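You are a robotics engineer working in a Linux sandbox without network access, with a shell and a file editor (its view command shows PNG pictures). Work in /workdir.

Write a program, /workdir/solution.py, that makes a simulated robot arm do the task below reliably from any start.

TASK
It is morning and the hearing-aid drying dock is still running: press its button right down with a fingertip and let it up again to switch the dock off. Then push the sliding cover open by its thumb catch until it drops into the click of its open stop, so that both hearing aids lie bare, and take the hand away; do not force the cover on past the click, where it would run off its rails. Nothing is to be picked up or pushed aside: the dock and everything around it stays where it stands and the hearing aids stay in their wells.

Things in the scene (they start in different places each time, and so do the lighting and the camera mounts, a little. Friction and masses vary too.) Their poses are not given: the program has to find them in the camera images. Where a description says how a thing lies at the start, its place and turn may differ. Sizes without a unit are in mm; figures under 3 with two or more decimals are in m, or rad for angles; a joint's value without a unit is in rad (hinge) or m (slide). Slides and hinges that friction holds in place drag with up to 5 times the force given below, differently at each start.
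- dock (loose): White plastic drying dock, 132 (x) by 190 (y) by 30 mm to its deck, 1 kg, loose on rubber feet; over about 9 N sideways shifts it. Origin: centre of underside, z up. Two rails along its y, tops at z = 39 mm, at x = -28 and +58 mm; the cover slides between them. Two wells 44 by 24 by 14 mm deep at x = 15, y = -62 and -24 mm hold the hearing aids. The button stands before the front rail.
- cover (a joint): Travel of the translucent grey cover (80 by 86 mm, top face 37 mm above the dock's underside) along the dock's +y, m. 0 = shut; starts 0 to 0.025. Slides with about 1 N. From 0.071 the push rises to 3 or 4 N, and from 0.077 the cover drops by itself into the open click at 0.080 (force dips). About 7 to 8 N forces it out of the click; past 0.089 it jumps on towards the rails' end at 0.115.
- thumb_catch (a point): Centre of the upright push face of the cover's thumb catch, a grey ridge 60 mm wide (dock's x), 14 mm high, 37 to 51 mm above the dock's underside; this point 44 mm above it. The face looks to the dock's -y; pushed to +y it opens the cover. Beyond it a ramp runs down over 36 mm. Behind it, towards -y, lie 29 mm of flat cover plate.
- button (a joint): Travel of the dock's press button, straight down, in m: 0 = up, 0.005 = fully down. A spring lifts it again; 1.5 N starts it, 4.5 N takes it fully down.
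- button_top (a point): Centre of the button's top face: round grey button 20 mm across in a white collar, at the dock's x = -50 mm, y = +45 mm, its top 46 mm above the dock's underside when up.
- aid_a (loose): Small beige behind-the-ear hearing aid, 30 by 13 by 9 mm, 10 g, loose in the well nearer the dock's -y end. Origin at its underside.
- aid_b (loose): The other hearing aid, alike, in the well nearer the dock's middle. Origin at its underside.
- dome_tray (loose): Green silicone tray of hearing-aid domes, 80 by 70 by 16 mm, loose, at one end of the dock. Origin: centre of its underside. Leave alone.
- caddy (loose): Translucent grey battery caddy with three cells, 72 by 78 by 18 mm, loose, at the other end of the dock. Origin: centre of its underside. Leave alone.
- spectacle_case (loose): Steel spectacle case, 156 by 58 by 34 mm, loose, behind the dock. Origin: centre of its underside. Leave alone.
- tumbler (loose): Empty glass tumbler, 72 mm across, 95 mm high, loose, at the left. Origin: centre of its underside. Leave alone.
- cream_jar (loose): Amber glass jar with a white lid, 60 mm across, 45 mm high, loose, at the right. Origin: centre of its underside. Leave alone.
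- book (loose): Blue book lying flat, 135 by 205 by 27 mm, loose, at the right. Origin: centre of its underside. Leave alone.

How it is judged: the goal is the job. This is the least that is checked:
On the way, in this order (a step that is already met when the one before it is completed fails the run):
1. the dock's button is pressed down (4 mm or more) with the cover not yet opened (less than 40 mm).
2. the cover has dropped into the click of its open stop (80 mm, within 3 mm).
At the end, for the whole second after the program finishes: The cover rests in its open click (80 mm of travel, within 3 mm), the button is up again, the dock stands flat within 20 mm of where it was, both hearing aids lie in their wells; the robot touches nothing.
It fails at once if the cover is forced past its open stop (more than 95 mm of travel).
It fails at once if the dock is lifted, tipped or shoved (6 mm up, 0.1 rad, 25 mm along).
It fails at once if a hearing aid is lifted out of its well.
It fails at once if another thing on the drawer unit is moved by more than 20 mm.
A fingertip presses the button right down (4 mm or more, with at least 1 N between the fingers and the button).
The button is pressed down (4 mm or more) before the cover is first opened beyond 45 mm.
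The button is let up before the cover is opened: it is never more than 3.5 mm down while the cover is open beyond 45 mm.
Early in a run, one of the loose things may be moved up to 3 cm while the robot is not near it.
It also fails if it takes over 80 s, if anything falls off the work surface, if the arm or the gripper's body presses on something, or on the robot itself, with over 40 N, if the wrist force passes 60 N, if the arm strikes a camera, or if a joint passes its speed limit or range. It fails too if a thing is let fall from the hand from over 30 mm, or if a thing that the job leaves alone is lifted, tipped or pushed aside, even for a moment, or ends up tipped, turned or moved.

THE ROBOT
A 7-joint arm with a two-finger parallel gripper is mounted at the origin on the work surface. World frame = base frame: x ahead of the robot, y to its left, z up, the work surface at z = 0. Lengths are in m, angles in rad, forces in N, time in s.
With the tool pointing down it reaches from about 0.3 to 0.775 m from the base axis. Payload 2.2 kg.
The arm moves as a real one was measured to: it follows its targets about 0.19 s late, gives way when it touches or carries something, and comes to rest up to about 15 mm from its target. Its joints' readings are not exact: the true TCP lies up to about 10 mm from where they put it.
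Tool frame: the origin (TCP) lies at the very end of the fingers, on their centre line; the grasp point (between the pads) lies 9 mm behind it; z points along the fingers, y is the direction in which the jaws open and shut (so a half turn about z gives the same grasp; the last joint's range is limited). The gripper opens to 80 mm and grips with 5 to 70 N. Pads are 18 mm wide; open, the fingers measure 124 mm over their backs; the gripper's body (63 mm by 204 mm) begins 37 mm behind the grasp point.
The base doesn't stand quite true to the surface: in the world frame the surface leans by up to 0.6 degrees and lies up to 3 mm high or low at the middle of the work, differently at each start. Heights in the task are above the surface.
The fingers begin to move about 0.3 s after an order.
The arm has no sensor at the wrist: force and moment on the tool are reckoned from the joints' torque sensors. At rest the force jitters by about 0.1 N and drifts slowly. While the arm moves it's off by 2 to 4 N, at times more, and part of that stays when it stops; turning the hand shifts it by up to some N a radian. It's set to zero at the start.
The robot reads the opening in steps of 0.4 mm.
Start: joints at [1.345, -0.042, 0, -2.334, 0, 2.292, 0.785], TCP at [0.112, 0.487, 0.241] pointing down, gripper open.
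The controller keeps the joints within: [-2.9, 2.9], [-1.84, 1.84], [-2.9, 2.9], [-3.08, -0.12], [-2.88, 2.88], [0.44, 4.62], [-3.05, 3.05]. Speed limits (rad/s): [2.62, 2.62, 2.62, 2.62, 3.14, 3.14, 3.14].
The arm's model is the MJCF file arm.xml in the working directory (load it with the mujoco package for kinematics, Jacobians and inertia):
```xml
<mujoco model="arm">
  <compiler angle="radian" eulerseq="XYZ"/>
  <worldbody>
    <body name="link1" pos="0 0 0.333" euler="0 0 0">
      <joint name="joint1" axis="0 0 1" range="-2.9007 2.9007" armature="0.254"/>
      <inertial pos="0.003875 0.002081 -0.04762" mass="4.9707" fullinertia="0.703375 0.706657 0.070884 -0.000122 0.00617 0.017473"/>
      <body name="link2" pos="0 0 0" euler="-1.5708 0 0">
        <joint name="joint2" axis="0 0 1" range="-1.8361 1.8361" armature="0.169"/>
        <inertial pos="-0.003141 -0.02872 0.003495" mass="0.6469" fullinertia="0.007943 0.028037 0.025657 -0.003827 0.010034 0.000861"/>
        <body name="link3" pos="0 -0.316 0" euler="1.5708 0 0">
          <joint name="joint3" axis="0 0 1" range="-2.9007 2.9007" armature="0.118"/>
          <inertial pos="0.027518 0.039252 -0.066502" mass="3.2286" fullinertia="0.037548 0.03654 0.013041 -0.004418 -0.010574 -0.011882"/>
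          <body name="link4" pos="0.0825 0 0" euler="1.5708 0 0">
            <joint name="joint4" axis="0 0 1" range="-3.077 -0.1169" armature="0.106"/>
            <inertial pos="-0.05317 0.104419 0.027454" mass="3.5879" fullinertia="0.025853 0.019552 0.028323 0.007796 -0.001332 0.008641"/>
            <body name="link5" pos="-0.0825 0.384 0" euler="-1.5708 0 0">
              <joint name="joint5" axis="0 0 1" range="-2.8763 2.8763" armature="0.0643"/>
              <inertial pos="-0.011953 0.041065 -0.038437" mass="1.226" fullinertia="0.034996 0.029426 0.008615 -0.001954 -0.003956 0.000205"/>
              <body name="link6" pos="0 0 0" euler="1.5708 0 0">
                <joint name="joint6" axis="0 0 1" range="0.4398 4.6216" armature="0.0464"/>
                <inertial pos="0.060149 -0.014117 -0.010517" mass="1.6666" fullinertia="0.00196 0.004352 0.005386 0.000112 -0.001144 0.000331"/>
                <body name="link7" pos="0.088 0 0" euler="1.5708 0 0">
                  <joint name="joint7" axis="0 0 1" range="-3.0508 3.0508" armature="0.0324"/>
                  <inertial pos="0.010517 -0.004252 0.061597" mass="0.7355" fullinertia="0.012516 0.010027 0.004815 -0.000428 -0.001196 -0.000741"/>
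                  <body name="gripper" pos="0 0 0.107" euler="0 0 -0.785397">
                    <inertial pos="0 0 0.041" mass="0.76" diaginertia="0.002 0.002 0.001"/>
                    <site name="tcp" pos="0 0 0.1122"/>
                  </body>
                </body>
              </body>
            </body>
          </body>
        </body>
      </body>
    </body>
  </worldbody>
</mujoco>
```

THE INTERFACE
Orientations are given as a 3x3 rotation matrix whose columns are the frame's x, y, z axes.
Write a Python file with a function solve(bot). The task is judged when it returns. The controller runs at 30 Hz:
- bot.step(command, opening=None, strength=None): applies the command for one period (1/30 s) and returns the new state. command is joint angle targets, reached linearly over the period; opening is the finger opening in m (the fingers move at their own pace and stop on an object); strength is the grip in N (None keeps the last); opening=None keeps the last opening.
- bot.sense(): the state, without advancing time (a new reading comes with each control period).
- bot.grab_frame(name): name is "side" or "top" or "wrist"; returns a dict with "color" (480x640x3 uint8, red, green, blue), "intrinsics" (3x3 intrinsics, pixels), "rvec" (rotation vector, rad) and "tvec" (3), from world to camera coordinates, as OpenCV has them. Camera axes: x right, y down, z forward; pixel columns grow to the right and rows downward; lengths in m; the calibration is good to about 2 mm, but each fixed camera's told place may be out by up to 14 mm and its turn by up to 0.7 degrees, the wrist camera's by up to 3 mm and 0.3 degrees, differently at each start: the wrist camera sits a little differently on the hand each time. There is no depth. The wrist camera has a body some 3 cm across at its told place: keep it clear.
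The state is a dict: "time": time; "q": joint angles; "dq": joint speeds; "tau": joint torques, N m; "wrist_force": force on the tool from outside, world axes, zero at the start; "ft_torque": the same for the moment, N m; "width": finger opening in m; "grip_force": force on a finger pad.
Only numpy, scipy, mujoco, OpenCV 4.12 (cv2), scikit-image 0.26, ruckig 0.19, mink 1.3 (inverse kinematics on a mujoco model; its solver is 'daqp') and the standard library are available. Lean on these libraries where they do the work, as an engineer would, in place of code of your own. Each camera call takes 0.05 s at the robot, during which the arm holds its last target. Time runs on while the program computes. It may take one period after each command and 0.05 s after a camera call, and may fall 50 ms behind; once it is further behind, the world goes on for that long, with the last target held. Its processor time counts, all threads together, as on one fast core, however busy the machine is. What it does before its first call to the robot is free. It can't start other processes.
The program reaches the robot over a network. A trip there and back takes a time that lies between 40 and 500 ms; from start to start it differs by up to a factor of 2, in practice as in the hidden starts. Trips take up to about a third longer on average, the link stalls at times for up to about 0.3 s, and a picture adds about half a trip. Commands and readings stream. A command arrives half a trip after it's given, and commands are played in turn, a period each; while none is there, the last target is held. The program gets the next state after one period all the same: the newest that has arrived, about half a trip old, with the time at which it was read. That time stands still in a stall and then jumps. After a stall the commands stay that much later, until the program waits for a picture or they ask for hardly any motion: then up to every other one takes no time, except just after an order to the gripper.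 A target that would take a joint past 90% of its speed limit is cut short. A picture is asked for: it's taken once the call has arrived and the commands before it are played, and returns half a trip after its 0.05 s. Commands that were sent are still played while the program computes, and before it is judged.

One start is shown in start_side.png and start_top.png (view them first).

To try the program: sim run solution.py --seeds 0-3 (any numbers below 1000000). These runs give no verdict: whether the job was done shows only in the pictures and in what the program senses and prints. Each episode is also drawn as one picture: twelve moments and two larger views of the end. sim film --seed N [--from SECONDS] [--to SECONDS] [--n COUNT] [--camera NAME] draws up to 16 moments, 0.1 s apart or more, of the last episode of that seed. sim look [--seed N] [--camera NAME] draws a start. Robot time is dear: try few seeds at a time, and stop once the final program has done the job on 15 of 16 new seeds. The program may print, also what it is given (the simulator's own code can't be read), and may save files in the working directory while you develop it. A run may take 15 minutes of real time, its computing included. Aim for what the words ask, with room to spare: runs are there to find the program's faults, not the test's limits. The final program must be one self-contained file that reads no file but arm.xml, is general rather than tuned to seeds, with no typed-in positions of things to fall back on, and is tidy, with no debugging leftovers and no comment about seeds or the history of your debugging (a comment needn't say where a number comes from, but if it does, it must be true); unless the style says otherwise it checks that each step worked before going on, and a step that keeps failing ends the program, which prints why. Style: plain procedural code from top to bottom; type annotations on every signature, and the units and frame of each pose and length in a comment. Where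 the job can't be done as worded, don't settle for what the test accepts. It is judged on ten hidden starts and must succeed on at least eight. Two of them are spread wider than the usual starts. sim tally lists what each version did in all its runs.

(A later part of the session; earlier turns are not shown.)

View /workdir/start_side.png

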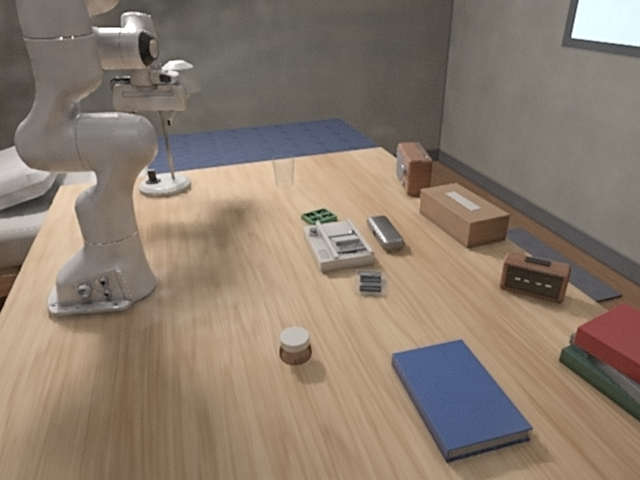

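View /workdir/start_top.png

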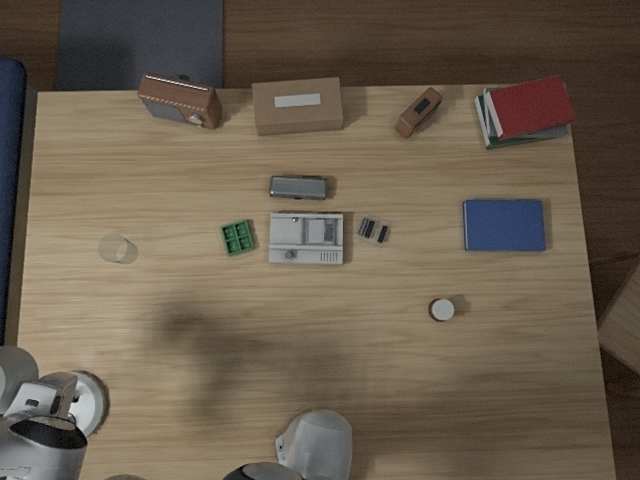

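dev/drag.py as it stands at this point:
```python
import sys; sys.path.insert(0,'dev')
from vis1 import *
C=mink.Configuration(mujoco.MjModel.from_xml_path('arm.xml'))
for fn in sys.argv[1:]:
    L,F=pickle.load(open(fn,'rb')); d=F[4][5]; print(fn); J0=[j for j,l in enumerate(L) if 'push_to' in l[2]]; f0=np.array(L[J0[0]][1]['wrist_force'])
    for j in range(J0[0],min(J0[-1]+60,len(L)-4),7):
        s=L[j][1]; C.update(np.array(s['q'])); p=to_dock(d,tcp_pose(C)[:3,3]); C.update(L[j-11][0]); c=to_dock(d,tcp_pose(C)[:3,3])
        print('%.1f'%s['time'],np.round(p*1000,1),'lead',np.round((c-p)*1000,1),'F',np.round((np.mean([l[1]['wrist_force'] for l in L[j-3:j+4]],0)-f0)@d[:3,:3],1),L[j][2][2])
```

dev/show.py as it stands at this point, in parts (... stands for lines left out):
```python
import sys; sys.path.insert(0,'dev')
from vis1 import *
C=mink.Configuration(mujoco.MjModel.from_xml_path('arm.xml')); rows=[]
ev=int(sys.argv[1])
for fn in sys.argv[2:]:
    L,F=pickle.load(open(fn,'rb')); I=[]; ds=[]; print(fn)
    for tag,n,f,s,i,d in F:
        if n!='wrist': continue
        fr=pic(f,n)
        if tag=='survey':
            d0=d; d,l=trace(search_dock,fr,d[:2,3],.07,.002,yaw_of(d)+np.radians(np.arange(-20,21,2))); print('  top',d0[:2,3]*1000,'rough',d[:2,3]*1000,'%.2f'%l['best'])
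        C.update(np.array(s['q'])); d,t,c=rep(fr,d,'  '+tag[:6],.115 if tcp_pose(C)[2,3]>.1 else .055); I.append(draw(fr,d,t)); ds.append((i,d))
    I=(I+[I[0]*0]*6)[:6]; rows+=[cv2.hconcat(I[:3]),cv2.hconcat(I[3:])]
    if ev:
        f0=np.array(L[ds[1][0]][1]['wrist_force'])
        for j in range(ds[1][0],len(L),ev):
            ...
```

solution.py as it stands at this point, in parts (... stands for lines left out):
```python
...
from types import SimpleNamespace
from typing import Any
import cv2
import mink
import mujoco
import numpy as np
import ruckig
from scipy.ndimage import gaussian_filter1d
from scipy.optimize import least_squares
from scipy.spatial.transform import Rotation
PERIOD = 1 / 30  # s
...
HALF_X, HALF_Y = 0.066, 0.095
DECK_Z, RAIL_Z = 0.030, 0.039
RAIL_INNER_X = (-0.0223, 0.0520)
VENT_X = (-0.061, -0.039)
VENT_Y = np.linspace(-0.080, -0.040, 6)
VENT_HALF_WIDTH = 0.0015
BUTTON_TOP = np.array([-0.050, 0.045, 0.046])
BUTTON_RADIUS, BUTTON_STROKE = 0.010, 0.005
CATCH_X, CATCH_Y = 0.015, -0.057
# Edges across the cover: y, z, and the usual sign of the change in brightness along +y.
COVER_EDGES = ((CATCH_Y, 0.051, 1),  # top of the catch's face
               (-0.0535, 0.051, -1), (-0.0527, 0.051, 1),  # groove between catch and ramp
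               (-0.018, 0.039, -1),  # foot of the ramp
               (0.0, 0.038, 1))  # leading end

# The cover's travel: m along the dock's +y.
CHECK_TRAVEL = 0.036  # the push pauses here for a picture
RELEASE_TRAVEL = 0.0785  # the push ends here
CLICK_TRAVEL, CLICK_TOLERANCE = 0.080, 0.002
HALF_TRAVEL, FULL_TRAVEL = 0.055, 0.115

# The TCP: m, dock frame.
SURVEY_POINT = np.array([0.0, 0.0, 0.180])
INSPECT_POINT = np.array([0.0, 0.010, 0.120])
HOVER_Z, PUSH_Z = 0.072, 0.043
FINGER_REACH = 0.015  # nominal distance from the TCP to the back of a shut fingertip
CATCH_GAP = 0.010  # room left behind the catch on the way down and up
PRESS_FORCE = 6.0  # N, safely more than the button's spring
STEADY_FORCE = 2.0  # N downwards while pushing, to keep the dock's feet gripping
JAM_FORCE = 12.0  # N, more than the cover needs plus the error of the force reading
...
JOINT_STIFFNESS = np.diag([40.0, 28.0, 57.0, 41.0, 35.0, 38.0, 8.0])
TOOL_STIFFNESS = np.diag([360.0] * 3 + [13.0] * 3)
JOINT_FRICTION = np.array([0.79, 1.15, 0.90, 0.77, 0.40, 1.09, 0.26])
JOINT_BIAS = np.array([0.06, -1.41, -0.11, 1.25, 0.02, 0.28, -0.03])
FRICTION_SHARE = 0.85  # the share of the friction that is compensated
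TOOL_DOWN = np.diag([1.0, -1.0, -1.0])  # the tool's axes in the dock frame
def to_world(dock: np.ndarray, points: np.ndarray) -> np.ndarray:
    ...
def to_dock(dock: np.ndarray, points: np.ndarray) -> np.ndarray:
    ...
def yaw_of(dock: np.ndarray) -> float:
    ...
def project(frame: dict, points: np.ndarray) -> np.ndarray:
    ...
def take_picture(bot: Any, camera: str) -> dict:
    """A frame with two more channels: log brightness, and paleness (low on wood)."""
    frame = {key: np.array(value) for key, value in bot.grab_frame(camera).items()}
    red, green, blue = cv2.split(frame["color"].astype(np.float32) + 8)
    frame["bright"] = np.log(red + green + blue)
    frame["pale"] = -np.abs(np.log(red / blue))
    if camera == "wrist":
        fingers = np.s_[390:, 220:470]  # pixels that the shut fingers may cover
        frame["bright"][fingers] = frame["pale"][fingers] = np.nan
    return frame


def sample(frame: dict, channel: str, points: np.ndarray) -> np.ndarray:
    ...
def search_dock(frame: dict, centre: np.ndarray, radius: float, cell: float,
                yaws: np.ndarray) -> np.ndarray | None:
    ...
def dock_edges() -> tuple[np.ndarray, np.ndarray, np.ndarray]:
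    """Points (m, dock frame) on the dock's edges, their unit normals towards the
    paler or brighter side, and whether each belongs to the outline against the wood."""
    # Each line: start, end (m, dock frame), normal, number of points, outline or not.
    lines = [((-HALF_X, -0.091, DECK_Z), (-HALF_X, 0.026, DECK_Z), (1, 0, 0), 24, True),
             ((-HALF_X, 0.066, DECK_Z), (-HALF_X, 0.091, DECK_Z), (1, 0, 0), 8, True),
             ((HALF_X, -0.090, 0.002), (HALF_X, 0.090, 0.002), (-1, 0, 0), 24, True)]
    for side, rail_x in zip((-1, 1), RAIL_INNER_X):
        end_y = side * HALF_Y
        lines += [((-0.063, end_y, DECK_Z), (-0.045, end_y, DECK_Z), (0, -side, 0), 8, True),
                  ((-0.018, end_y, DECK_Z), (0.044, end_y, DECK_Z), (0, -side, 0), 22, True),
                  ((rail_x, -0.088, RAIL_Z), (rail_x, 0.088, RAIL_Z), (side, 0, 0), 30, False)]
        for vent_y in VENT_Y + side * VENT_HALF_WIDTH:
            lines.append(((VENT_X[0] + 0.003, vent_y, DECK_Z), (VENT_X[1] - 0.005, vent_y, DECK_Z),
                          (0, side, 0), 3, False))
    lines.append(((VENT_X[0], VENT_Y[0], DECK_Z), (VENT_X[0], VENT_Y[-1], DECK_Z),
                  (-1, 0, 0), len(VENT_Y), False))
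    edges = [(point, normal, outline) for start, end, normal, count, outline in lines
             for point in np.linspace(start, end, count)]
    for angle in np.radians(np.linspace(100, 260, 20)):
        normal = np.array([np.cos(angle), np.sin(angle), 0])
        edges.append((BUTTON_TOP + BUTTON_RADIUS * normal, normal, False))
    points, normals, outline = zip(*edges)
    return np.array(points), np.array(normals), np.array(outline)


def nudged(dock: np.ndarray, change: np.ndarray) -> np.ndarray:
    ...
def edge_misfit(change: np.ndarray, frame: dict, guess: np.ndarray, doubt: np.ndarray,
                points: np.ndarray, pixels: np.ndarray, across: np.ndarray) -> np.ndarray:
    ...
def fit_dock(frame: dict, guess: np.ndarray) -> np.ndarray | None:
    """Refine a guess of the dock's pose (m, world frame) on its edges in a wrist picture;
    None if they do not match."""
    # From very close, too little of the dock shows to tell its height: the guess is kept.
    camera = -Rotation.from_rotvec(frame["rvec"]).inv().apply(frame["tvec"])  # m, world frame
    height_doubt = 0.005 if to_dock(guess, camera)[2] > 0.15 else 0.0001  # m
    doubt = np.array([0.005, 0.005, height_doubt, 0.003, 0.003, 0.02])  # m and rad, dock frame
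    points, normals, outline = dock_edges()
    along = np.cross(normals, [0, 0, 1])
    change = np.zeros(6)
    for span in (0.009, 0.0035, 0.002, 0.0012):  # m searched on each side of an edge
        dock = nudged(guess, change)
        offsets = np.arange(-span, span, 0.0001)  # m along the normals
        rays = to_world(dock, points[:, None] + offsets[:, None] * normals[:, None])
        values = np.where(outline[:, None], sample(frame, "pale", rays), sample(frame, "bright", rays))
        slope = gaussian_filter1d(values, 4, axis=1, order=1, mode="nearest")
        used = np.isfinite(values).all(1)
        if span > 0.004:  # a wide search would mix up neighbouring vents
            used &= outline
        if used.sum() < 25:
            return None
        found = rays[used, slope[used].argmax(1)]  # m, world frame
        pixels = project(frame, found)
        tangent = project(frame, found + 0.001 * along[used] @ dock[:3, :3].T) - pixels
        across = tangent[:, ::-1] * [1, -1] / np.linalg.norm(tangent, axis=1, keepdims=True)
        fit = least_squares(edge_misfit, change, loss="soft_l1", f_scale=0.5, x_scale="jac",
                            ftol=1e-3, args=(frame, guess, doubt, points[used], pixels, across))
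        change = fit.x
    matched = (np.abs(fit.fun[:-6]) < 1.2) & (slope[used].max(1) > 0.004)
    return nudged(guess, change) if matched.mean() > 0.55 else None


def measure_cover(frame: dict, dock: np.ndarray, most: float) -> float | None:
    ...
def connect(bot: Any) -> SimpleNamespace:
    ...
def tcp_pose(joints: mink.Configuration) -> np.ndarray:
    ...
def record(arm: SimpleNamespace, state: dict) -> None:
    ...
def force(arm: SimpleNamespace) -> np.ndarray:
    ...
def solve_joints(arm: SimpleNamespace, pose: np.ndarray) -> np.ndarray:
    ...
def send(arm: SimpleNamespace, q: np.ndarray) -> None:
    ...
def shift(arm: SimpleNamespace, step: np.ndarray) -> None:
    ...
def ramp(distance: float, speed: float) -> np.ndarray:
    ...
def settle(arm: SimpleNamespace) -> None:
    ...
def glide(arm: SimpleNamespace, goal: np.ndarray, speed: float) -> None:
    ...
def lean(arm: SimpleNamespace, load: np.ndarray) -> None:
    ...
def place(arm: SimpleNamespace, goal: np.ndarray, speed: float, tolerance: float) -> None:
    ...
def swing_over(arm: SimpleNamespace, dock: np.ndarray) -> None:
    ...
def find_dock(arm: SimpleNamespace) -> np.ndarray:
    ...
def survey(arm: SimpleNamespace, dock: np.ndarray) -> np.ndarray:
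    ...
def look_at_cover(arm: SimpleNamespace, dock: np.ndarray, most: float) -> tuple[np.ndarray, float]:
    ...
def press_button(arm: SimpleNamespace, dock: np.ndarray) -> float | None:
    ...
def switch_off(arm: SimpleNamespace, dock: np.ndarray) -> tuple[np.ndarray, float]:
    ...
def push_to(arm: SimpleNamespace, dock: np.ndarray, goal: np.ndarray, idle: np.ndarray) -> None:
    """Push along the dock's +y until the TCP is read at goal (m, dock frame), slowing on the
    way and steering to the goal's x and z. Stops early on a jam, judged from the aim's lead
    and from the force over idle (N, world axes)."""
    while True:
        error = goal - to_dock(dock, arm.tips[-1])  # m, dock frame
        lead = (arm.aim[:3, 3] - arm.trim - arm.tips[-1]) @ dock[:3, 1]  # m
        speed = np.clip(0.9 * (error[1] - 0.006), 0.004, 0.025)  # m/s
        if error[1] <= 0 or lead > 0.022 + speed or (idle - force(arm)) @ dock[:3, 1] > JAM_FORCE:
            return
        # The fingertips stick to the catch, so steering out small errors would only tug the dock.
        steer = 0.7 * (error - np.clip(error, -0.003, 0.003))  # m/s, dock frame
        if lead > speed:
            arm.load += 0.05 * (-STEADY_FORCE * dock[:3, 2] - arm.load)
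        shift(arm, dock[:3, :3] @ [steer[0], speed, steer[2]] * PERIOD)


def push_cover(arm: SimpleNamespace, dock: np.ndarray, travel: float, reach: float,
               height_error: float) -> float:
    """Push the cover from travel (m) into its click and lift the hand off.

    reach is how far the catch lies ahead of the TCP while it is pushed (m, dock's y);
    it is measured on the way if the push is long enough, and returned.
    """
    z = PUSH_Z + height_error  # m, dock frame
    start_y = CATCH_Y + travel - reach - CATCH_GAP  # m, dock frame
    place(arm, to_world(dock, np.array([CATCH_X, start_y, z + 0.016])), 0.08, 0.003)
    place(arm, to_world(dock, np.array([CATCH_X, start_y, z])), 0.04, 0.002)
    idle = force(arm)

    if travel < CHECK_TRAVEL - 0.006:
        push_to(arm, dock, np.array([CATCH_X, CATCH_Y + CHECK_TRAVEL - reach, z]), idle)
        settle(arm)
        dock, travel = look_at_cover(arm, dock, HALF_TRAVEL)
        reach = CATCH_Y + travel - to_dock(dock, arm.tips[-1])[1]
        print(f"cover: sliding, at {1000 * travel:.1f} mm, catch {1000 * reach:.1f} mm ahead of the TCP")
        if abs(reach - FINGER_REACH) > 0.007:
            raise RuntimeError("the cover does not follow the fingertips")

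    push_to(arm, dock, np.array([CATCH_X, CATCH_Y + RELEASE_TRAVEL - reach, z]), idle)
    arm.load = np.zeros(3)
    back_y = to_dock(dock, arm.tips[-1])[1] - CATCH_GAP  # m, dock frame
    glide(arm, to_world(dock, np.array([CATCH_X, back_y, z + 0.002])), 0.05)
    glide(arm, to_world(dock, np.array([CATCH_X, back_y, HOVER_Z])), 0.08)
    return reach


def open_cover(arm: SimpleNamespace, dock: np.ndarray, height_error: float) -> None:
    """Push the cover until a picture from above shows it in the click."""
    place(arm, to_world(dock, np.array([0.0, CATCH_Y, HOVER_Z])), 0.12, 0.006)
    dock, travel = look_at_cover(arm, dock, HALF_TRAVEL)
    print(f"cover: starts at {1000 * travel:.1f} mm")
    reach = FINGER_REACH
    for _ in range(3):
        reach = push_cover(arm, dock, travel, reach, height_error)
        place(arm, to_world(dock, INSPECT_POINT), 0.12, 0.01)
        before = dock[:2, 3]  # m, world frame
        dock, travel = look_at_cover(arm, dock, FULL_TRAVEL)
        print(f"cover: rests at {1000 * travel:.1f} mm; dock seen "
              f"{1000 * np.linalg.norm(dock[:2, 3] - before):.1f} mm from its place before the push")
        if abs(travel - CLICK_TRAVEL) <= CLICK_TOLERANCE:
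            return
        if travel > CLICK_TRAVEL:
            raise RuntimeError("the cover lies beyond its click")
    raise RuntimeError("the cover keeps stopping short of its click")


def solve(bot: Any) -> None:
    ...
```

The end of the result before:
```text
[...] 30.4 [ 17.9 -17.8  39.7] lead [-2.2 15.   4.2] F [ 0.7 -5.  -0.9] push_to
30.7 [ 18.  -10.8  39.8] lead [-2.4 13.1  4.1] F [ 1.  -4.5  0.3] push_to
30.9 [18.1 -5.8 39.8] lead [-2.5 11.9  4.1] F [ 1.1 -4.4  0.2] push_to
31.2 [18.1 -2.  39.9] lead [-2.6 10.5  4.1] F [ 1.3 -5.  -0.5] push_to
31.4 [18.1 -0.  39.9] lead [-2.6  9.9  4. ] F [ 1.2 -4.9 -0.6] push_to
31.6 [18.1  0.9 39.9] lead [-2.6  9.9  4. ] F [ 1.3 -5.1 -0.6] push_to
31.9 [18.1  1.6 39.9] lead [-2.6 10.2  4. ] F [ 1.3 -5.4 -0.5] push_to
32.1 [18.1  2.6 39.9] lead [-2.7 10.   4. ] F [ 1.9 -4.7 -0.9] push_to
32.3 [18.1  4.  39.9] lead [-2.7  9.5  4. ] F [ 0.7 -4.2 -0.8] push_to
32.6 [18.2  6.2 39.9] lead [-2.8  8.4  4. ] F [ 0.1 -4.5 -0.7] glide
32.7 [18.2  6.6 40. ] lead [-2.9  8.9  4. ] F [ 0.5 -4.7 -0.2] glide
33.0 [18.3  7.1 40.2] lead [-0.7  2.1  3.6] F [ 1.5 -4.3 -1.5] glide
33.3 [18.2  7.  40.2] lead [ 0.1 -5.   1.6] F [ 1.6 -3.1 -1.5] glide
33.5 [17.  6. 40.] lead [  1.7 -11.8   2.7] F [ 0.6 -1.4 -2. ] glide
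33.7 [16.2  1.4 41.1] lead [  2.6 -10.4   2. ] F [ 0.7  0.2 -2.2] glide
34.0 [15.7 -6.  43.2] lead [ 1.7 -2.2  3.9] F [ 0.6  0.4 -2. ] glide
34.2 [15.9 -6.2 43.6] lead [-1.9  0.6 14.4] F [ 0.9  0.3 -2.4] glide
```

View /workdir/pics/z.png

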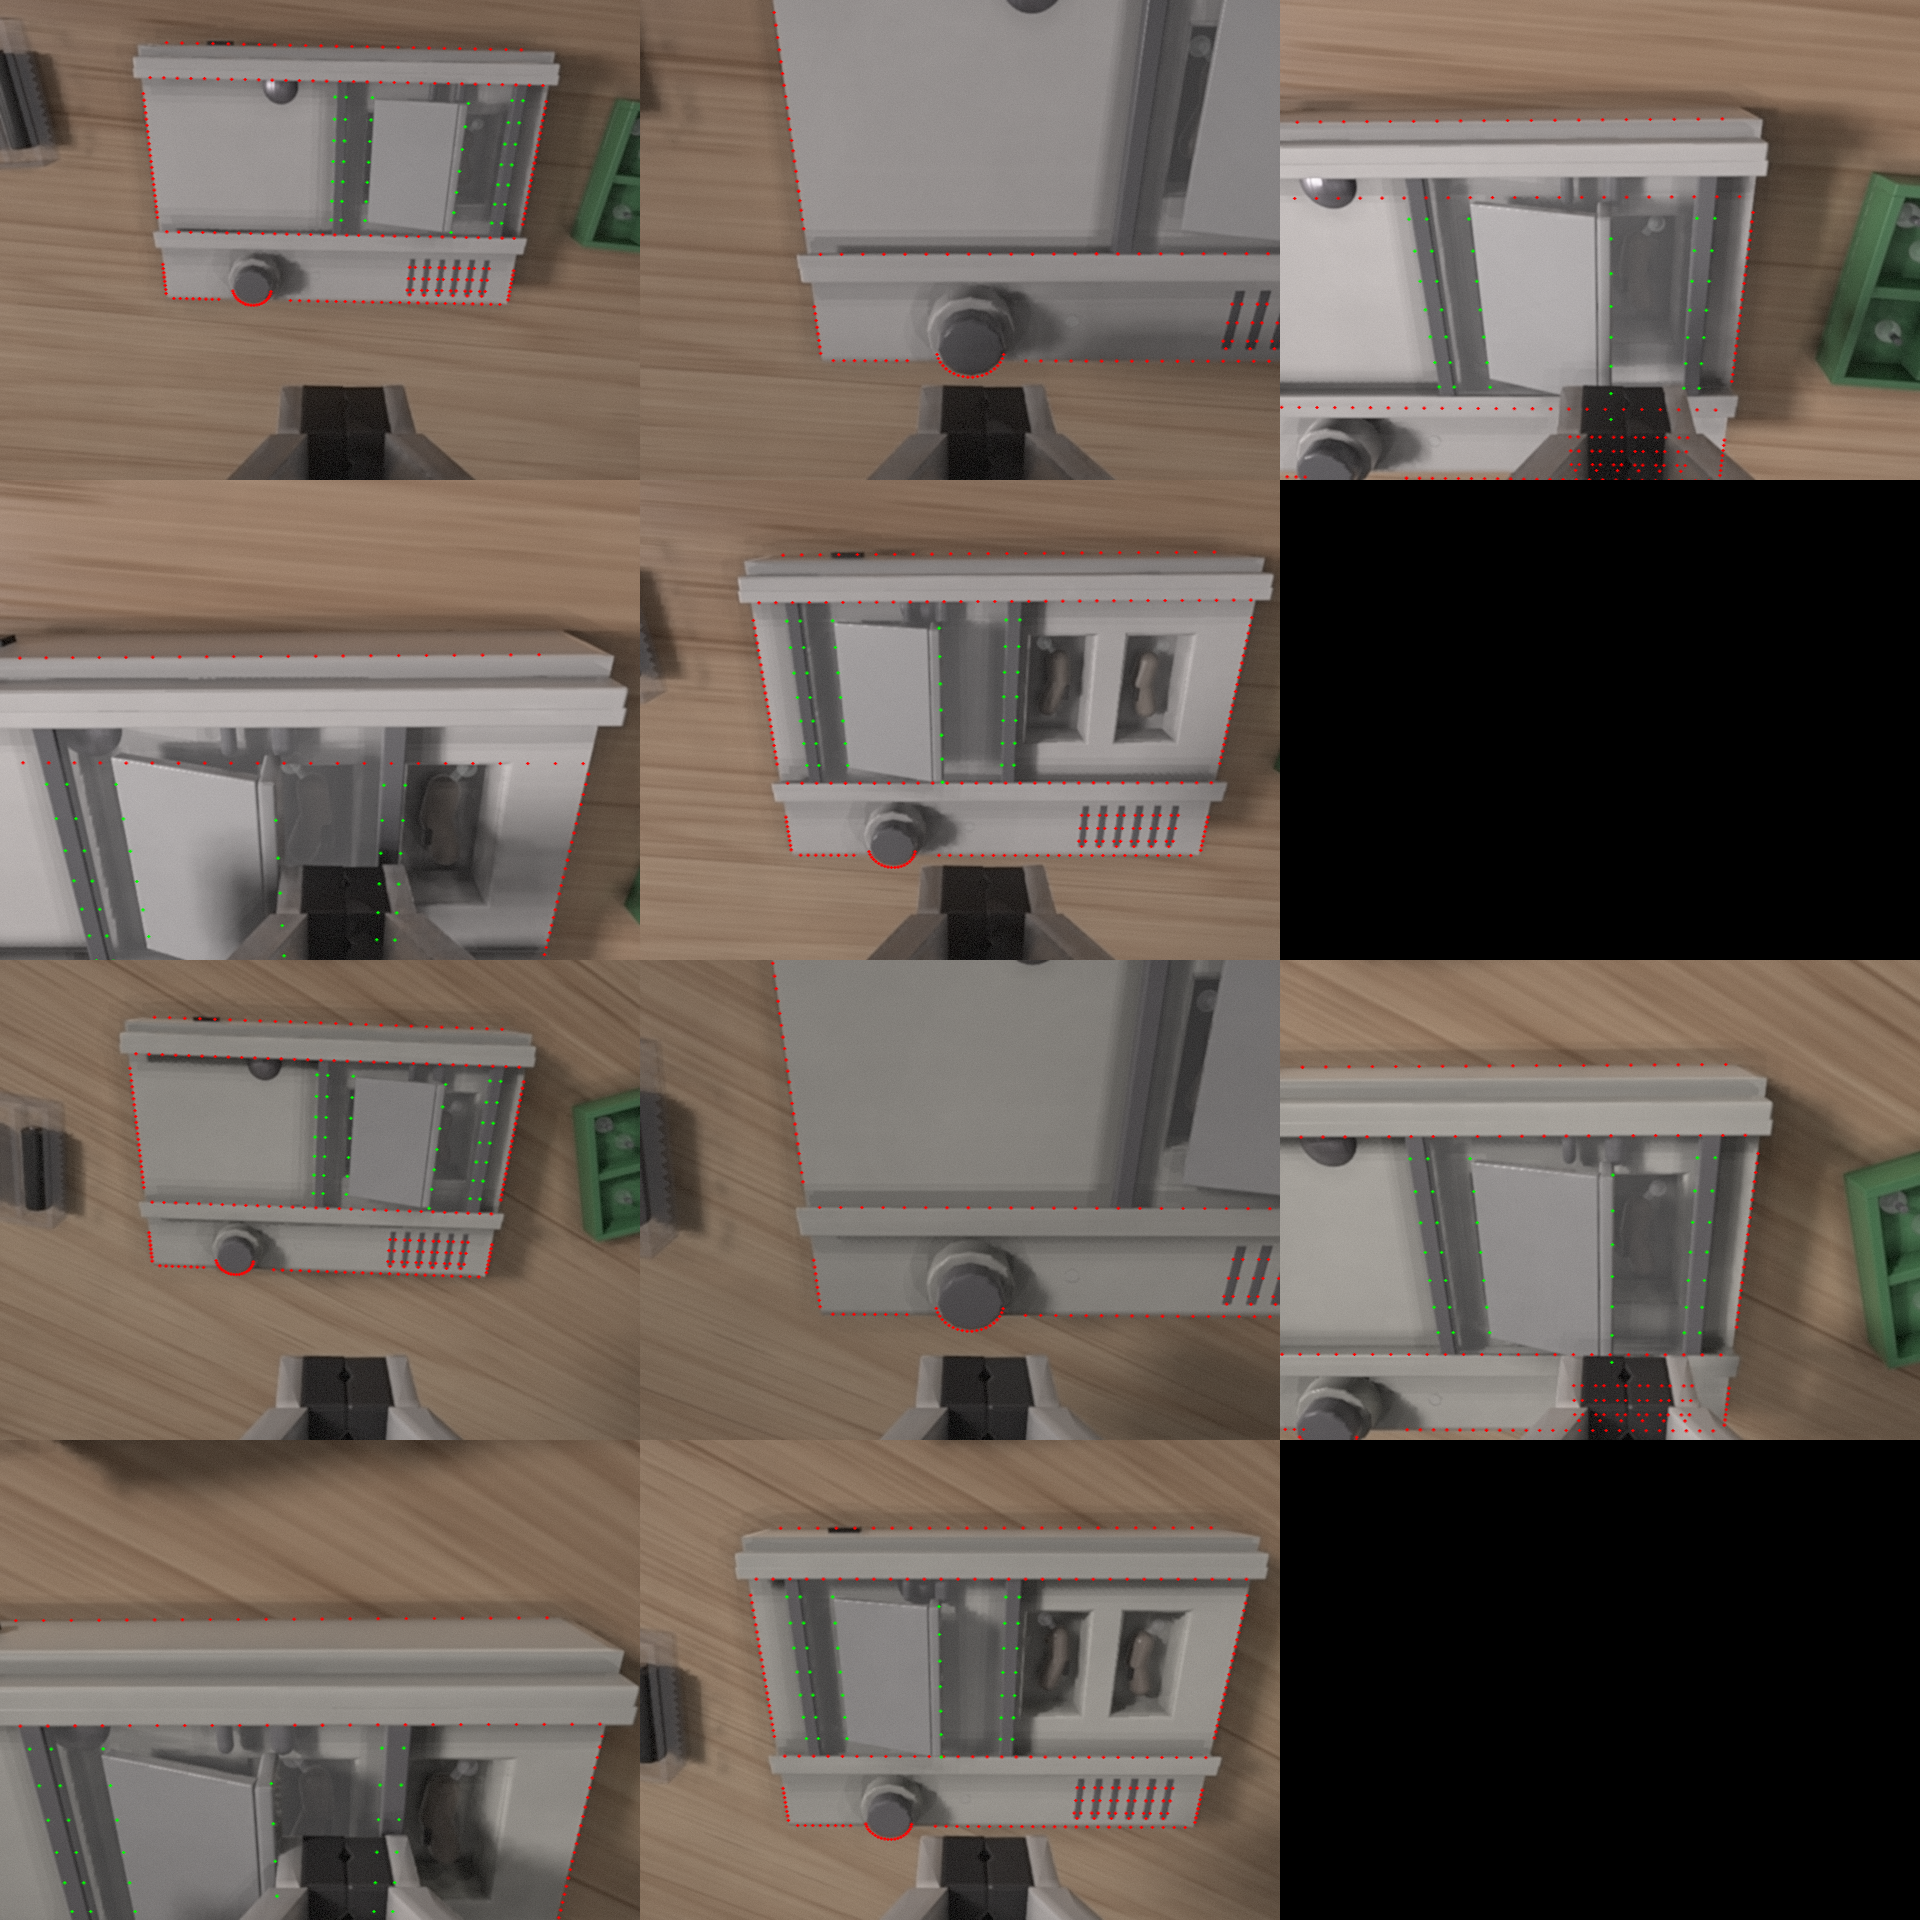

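```bash
cd /workdir; python - <<'EOF'
s=open('solution.py').read()
def R(a,b):
    global s
    assert s.count(a)==1,a
    s=s.replace(a,b)
R(''' (1, 0, 0), 8, True),
             ((HALF_X, -0.090, 0.002), (HALF_X, 0.090, 0.002), (-1, 0, 0), 24, True)]''',''' (1, 0, 0), 8, True)]''')
R('''                  ((rail_x, -0.088''','''                  ((-0.030, end_y, RAIL_Z), (-0.024, end_y, RAIL_Z), (0, -side, 0), 4, True),
                  ((0.054, end_y, RAIL_Z), (0.060, end_y, RAIL_Z), (0, -side, 0), 4, True),
                  ((rail_x, -0.088''')
R("used &= outline\n","used &= outline | np.isclose(points[:, 2], RAIL_Z)\n")
R("np.s_[390:, 220:470]","np.s_[378:, 215:480]")
R("matched.mean() > 0.55","matched.mean() > 0.6")
R("RELEASE_TRAVEL = 0.0785  # the push ends here","RELEASE_TRAVEL = 0.0795  # the push ends here")
R("CHECK_TRAVEL = 0.036","CHECK_TRAVEL = 0.034")
a=s.index('    """Push along the dock'); b=s.index('        # The fingertips stick')
s=s[:a]+'''    """Push along the dock's +y until the TCP is read at goal (m, dock frame), slowing on the
    way and steering to the goal's x and z. Ends early at a stop just short of the goal, or on
    a jam, judged from the aim's lead and from the force over idle (N, world axes)."""
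    near_time = 0.0  # s spent within 3 mm of the goal
    while near_time < 0.8:
        error = goal - to_dock(dock, arm.tips[-1])  # m, dock frame
        lead = (arm.aim[:3, 3] - arm.trim - arm.tips[-1]) @ dock[:3, 1]  # m
        speed = np.clip(0.9 * (error[1] - 0.007), 0.004, 0.025)  # m/s
        if error[1] <= 0 or lead > 0.022 + speed or (idle - force(arm)) @ dock[:3, 1] > JAM_FORCE:
            return
        if error[1] < 0.003:
            near_time += PERIOD
'''+s[b:]
R("place(arm, to_world(dock, np.array([0.0, CATCH_Y, HOVER_Z])), 0.12, 0.006)","place(arm, to_world(dock, INSPECT_POINT), 0.12, 0.01)")
R("z + 0.016])), 0.08, 0.003)","z + 0.020])), 0.10, 0.003)")
open('solution.py','w').write(s)
EOF
sed -i "s/        if tag=='survey':/        if ds and tag!='survey': d=ds[-1][1]\n        if tag=='survey':/" dev/show.py
mv data/r_* data/old; python dev/show.py 0 data/old/*; cat solution.py dev/tail.py > dev/logged.py; sim run dev/logged.py --seeds 4-6; python dev/show.py 0 $(ls -tr data/r_*); python dev/drag.py $(ls -tr data/r_*) | awk '/data/ || NR%1==0' | python -c "
import sys,re
for l in sys.stdin:
    m=re.search(r'\[\s*(\S+)\s+(\S+)',l)
    if not m or float(m[2])>-12: print(l,end='')"
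```

View /workdir/pics/z.png

```text
data/old/r_53109.pkl
  top [516.  96.] rough [528.  88.] 0.77
  survey [529.74  88.03   5.63] [-0.31 -0.03  4.88] n 230 match 0.94 med 0.23 cover 4.9 score 0.74 ratio 2.34
  switch [529.53  90.54   5.26] [-0.46 -0.07  5.16] n 110 match 0.87 med 0.28 cover 5.0 score 0.38 ratio 1.13
  look_a [528.23  88.44   4.47] [-0.65  0.19  5.07] n 68 match 0.93 med 0.30 cover 4.5 score 0.96 ratio 2.18
  look_a [528.43  88.76   4.47] [-0.62  0.15  5.33] n 48 match 0.92 med 0.41 cover 39.3 score 1.07 ratio 2.29
  look_a [529.01  90.99   5.36] [-0.54 -0.    5.28] n 213 match 0.97 med 0.25 cover 79.8 score 0.87 ratio 2.09
data/old/r_68719.pkl
  top [504. -24.] rough [506. -22.] 0.75
  survey [507.73 -21.89   4.04] [-0.89 -0.67 28.2 ] n 230 match 0.97 med 0.23 cover 4.5 score 0.77 ratio 2.25
  switch [507.61 -19.03   3.55] [-0.89 -0.68 28.41] n 116 match 0.84 med 0.30 cover 4.8 score 0.34 ratio 1.15
  look_a [507.07 -21.81   2.79] [-0.93 -0.53 28.46] n 70 match 0.94 med 0.06 cover 4.6 score 0.98 ratio 2.26
  look_a [507.47 -21.24   2.79] [-0.85 -0.65 28.5 ] n 43 match 1.00 med 0.35 cover 38.9 score 1.01 ratio 1.74
  look_a [507.94 -20.86   3.86] [-0.84 -0.69 28.32] n 189 match 0.98 med 0.21 cover 78.6 score 0.81 ratio 2.08
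data/old/r_85656.pkl
  top [ 484. -112.] rough [ 472. -120.] 0.80
  survey [ 473.4  -121.65    3.71] [ -0.07  -0.39 -55.75] n 230 match 0.94 med 0.35 cover 10.0 score 0.73 ratio 2.36
  switch [ 474.41 -119.18    3.61] [ -0.1   -0.13 -55.52] n 108 match 0.88 med 0.31 cover 22.4 score 0.30 ratio 1.04
  look_a [ 472.51 -119.13    2.55] [ -0.1   -0.1  -55.47] n 69 match 0.96 med 0.05 cover 9.9 score 0.91 ratio 2.09
  look_a [ 472.76 -118.96    2.55] [ -0.09  -0.11 -55.44] n 48 match 0.88 med 0.09 cover 38.0 score 1.01 ratio 1.92
  look_a [ 472.78 -118.96    2.54] [ -0.08  -0.12 -55.46] n 48 match 0.88 med 0.10 cover 38.0 score 1.02 ratio 1.87
  look_a [ 472.76 -118.95    2.54] [ -0.08  -0.12 -55.47] n 48 match 0.88 med 0.26 cover 38.1 score 1.02 ratio 1.91
seed 4: ran (37.89 s, 0.07 s of it while the program computed)
  peaks (forces smoothed over 0.04 s; joint_speed as a share of its limit): {'wrist_N': 10.23, 'joint_speed': 0.27}
  printed:
    button: firm stop at 8.7 N, +0.4 mm from the height seen
    cover: starts at 4.6 mm
    cover: sliding, at 35.9 mm, catch 15.4 mm ahead of the TCP
    cover: rests at 79.4 mm; dock seen 0.0 mm from its place before the push
    done: button pressed and let up, cover in its click, hand clear
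    data/r_53109.pkl
seed 5: ran (37.74 s, 0.1 s of it while the program computed)
  peaks (forces smoothed over 0.04 s; joint_speed as a share of its limit): {'wrist_N': 26.6, 'joint_speed': 0.3}
  printed:
    button: firm stop at 7.6 N, -0.4 mm from the height seen
    cover: starts at 16.6 mm
    cover: sliding, at 34.8 mm, catch 14.8 mm ahead of the TCP
    cover: rests at 79.5 mm; dock seen 0.1 mm from its place before the push
    done: button pressed and let up, cover in its click, hand clear
    data/r_43731.pkl
seed 6: ran (39.41 s)
  peaks (forces smoothed over 0.04 s; joint_speed as a share of its limit): {'wrist_N': 8.45, 'joint_speed': 0.28}
  printed:
    button: firm stop at 8.5 N, -4.1 mm from the height seen
    cover: starts at 8.3 mm
    cover: sliding, at 35.6 mm, catch 14.6 mm ahead of the TCP
    cover: rests at 79.5 mm; dock seen 0.1 mm from its place before the push
    done: button pressed and let up, cover in its click, hand clear
    data/r_55624.pkl
seed 4 drawn, picture: /workdir/pics/film_9_4.png
seed 5 drawn, picture: /workdir/pics/film_9_5.png
seed 6 drawn, picture: /workdir/pics/film_9_6.png
3 run
data/r_43731.pkl
  top [576.  72.] rough [584.  64.] 0.76
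  survey [584.45  62.43   4.17] [  0.02  -0.57 -24.44] n 230 match 0.94 med 0.22 cover 16.6 score 0.67 ratio 1.63
  switch [584.31  65.11   4.2 ] [  0.02  -0.47 -24.25] n 108 match 0.89 med 0.27 cover 16.6 score 0.27 ratio 1.29
  look_a [584.37  63.24   3.91] [  0.04  -0.64 -24.41] n 186 match 0.97 med 0.23 cover 16.6 score 0.68 ratio 1.94
  look_a [584.12  64.68   3.89] [  0.03  -0.63 -24.17] n 48 match 0.92 med 0.30 cover 34.8 score 0.92 ratio 1.27
  look_a [584.43  63.22   3.94] [  0.13  -0.66 -24.34] n 185 match 0.98 med 0.26 cover 79.5 score 0.77 ratio 1.76
data/r_53109.pkl
  top [516.  96.] rough [528.  88.] 0.77
  survey [529.74  88.03   5.63] [-0.31 -0.03  4.88] n 230 match 0.94 med 0.23 cover 4.9 score 0.74 ratio 2.34
  switch [529.52  90.55   5.23] [-0.47 -0.06  5.19] n 110 match 0.88 med 0.30 cover 4.9 score 0.37 ratio 1.18
  look_a [529.8   88.55   5.36] [-0.57 -0.07  5.  ] n 187 match 0.99 med 0.23 cover 4.6 score 0.80 ratio 2.36
  look_a [528.92  89.24   5.35] [-0.59 -0.04  5.37] n 48 match 0.90 med 0.34 cover 35.9 score 0.96 ratio 1.58
  look_a [529.79  88.51   5.4 ] [-0.55 -0.06  5.09] n 187 match 0.98 med 0.24 cover 79.4 score 0.83 ratio 2.00
data/r_55624.pkl
  top [488.  28.] rough [492.  26.] 0.66
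  survey [494.97  25.28   9.52] [-0.37 -0.04 -3.17] n 230 match 0.95 med 0.24 cover 8.1 score 0.69 ratio 1.90
  switch [495.07  27.75   9.4 ] [-0.36  0.05 -2.91] n 110 match 0.84 med 0.28 cover 20.8 score 0.24 ratio 1.13
  look_a [495.06  25.86   9.47] [-0.34 -0.04 -3.08] n 187 match 0.98 med 0.23 cover 8.3 score 0.79 ratio 1.92
  look_a [494.35  26.57   9.46] [-0.41  0.08 -2.87] n 45 match 0.89 med 0.16 cover 35.6 score 1.01 ratio 1.67
  look_a [494.99  25.8    9.46] [-0.17 -0.02 -3.04] n 189 match 0.96 med 0.24 cover 79.5 score 0.82 ratio 1.80
data/r_43731.pkl
29.1 [14.1 -7.3 44.2] lead [ 2.4 13.1 -3.8] F [-0.9 -5.5  1.4] push_to
29.3 [14.1 -4.5 44.2] lead [ 2.3 13.5 -3.8] F [-1.3 -4.9  1.8] push_to
29.6 [14.1 -0.6 44.2] lead [ 2.3 11.7 -3.9] F [-1.7 -6.1  1.8] push_to
29.8 [14.1  0.7 44.3] lead [ 2.3 11.8 -3.9] F [-2.4 -7.1  2.5] push_to
30.1 [14.1  1.2 44.3] lead [ 2.3 12.2 -3.9] F [-1.9 -6.9  2.7] push_to
30.3 [14.1  1.9 44.3] lead [ 2.3 12.5 -3.9] F [-1.5 -6.1  2.3] push_to
30.5 [14.1  2.6 44.3] lead [ 2.3 12.7 -3.9] F [-0.9 -5.1  2.2] push_to
30.8 [14.1  4.5 44.3] lead [ 2.2 11.7 -4. ] F [-1.4 -4.9  1.5] push_to
31.0 [14.2  6.5 44.3] lead [ 2.1 10.6 -4. ] F [-1.  -4.5  0.7] push_to
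31.2 [14.2  7.2 44.3] lead [ 2.1 10.9 -4. ] F [-1.3 -4.9  1.3] push_to
31.5 [14.2  7.8 44.3] lead [ 2.1 11.3 -4. ] F [-1.3 -5.4  1.4] push_to
31.7 [14.2  7.9 44.3] lead [ 2.1 12.  -4. ] F [-1.4 -6.2  1.4] push_to
31.9 [14.2  8.1 44.3] lead [ 2.1 12.8 -4. ] F [-1.4 -6.8  1.6] glide
32.2 [14.2  8.3 44.4] lead [ 2.1 13.6 -4. ] F [-1.4 -7.3  1.6] glide
32.4 [14.2  8.3 44.4] lead [1.6 8.4 4.6] F [-1.6 -7.  -0.1] glide
32.6 [14.3  8.2 44.4] lead [1.9 1.5 6. ] F [-2.2 -4.9 -0.3] glide
32.9 [15.4  7.3 44.2] lead [ 1.  -5.6  7.2] F [-1.1 -0.8 -2.2] glide
33.1 [16.7  2.5 43.6] lead [-0.2 -4.1  8.1] F [-0.8  0.8 -1.5] glide
33.3 [17.1 -0.2 44.1] lead [-1.4 -1.9  8.8] F [-0.2  1.3 -2.2] glide
33.6 [18.1  0.3 46.8] lead [-3.7 -3.  13.8] F [-1.5 -0.2 -3.2] glide
data/r_53109.pkl
29.2 [ 16.2 -10.3  44. ] lead [ 2.8 11.7 -2.9] F [ 1.1 -4.7 -1.3] push_to
29.5 [16.3 -5.7 44. ] lead [ 2.7 11.  -3. ] F [ 0.4 -4.9 -1.1] push_to
29.6 [16.3 -2.7 44.1] lead [ 2.6 10.7 -3. ] F [ 0.1 -5.3 -1.3] push_to
29.9 [16.4  0.1 44.1] lead [ 2.6  9.4 -3.1] F [ 0.9 -6.  -0.9] push_to
30.2 [16.3  0.6 44.1] lead [ 2.6  9.9 -3.1] F [ 1.  -5.5 -0.8] push_to
30.4 [16.3  1.4 44.1] lead [ 2.6 10.  -3.1] F [ 1.5 -4.8 -1.7] push_to
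30.6 [16.3  2.7 44.1] lead [ 2.6  9.7 -3.1] F [ 1.3 -3.6 -1.3] push_to
30.9 [16.4  4.6 44.2] lead [ 2.5  8.7 -3.1] F [ 0.9 -3.7 -1.1] push_to
31.1 [16.5  6.1 44.2] lead [ 2.4  8.2 -3.1] F [ 0.4 -4.8 -1.5] push_to
31.4 [16.5  6.5 44.2] lead [ 2.4  8.7 -3.1] F [ 0.5 -5.1 -1.3] push_to
31.6 [16.5  7.1 44.2] lead [ 2.4  9.1 -3.1] F [ 0.1 -6.1 -0.9] push_to
31.8 [16.5  7.2 44.2] lead [ 2.4  9.9 -3.1] F [-0.  -6.6 -0.7] glide
32.0 [16.5  7.3 44.2] lead [ 2.4 10.7 -3.1] F [-0.3 -7.2 -0.3] glide
32.3 [16.5  7.5 44.2] lead [2.4 8.4 2.4] F [-1.2 -7.5 -1.4] glide
32.5 [16.5  7.4 44.3] lead [-2.1  1.3  9. ] F [-1.3 -5.8 -3.1] glide
32.7 [16.6  7.1 44.3] lead [-2.3 -6.1  9.9] F [-1.  -2.7 -3.3] glide
33.0 [17.7  2.5 45.6] lead [-3.4 -5.5  9.1] F [-0.6 -0.7 -2.8] glide
33.2 [18.3 -2.  46.2] lead [-4.1 -1.2  8.7] F [ 0.2  0.2 -2.5] glide
33.4 [18.4 -2.2 46.6] lead [-4.3 -0.7 13.2] F [ 0.7  0.3 -3. ] glide
33.7 [19.3 -2.2 53.7] lead [-5.3  0.2 17.8] F [ 0.6 -1.1 -3.5] glide
data/r_55624.pkl
31.0 [ 15.5 -10.9  38.5] lead [ 3.4 11.5 -1.9] F [ 0.2 -1.9  0.4] push_to
31.3 [15.6 -4.8 38.6] lead [ 3.3  9.5 -1.9] F [ 0.4 -2.3  0.3] push_to
31.5 [15.6 -1.3 38.6] lead [ 3.2  8.8 -2. ] F [-0.2 -2.3 -0.2] push_to
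31.7 [15.6  1.  38.6] lead [ 3.2  8.  -2. ] F [ 0.  -2.7 -0.8] push_to
31.9 [15.6  1.9 38.6] lead [ 3.2  8.  -2. ] F [-0.6 -2.7 -0.7] push_to
32.2 [15.6  3.3 38.6] lead [ 3.2  7.5 -2. ] F [-0.2 -2.4  0.3] push_to
32.4 [15.6  4.9 38.4] lead [ 3.2  6.9 -1.8] F [ 0.3 -1.6  0.5] push_to
32.6 [15.6  6.4 37.9] lead [ 3.2  6.4 -1.3] F [ 0.3 -1.4  0.3] push_to
32.9 [15.6  7.1 37.9] lead [ 3.2  6.6 -1.3] F [ 0.8 -1.5  0.1] push_to
33.1 [15.6  7.6 37.9] lead [ 3.2  7.  -1.3] F [ 0.8 -1.9 -0.4] push_to
33.4 [15.6  7.9 37.9] lead [ 3.2  7.7 -1.3] F [ 0.7 -2.5 -0.2] glide
33.6 [15.5  8.  37.9] lead [ 3.2  8.5 -1.4] F [ 0.8 -3.2  0.2] glide
33.8 [15.5  8.2 37.9] lead [3.8 7.2 3.2] F [ 0.5 -3.7  0.5] glide
34.1 [15.6  8.2 38. ] lead [-1.   0.1 10.8] F [ 0.4 -3.3 -0.2] glide
34.3 [15.9  7.9 38.4] lead [-1.4 -6.6 11.3] F [ 1.  -0.3 -1.1] glide
34.5 [17.7  4.9 41. ] lead [-3.2 -7.3  9.2] F [ 0.4  1.2 -1.8] glide
34.8 [18.7 -0.9 42. ] lead [-4.2 -1.7  8.4] F [-0.8  1.3 -2.1] glide
34.9 [18.7 -1.3 42. ] lead [-4.4 -1.  13.8] F [-0.6  1.2 -2.7] glide
35.3 [19.3 -1.3 48.7] lead [-5.2 -0.3 20.2] F [ 0.2  1.1 -3.1] glide
```

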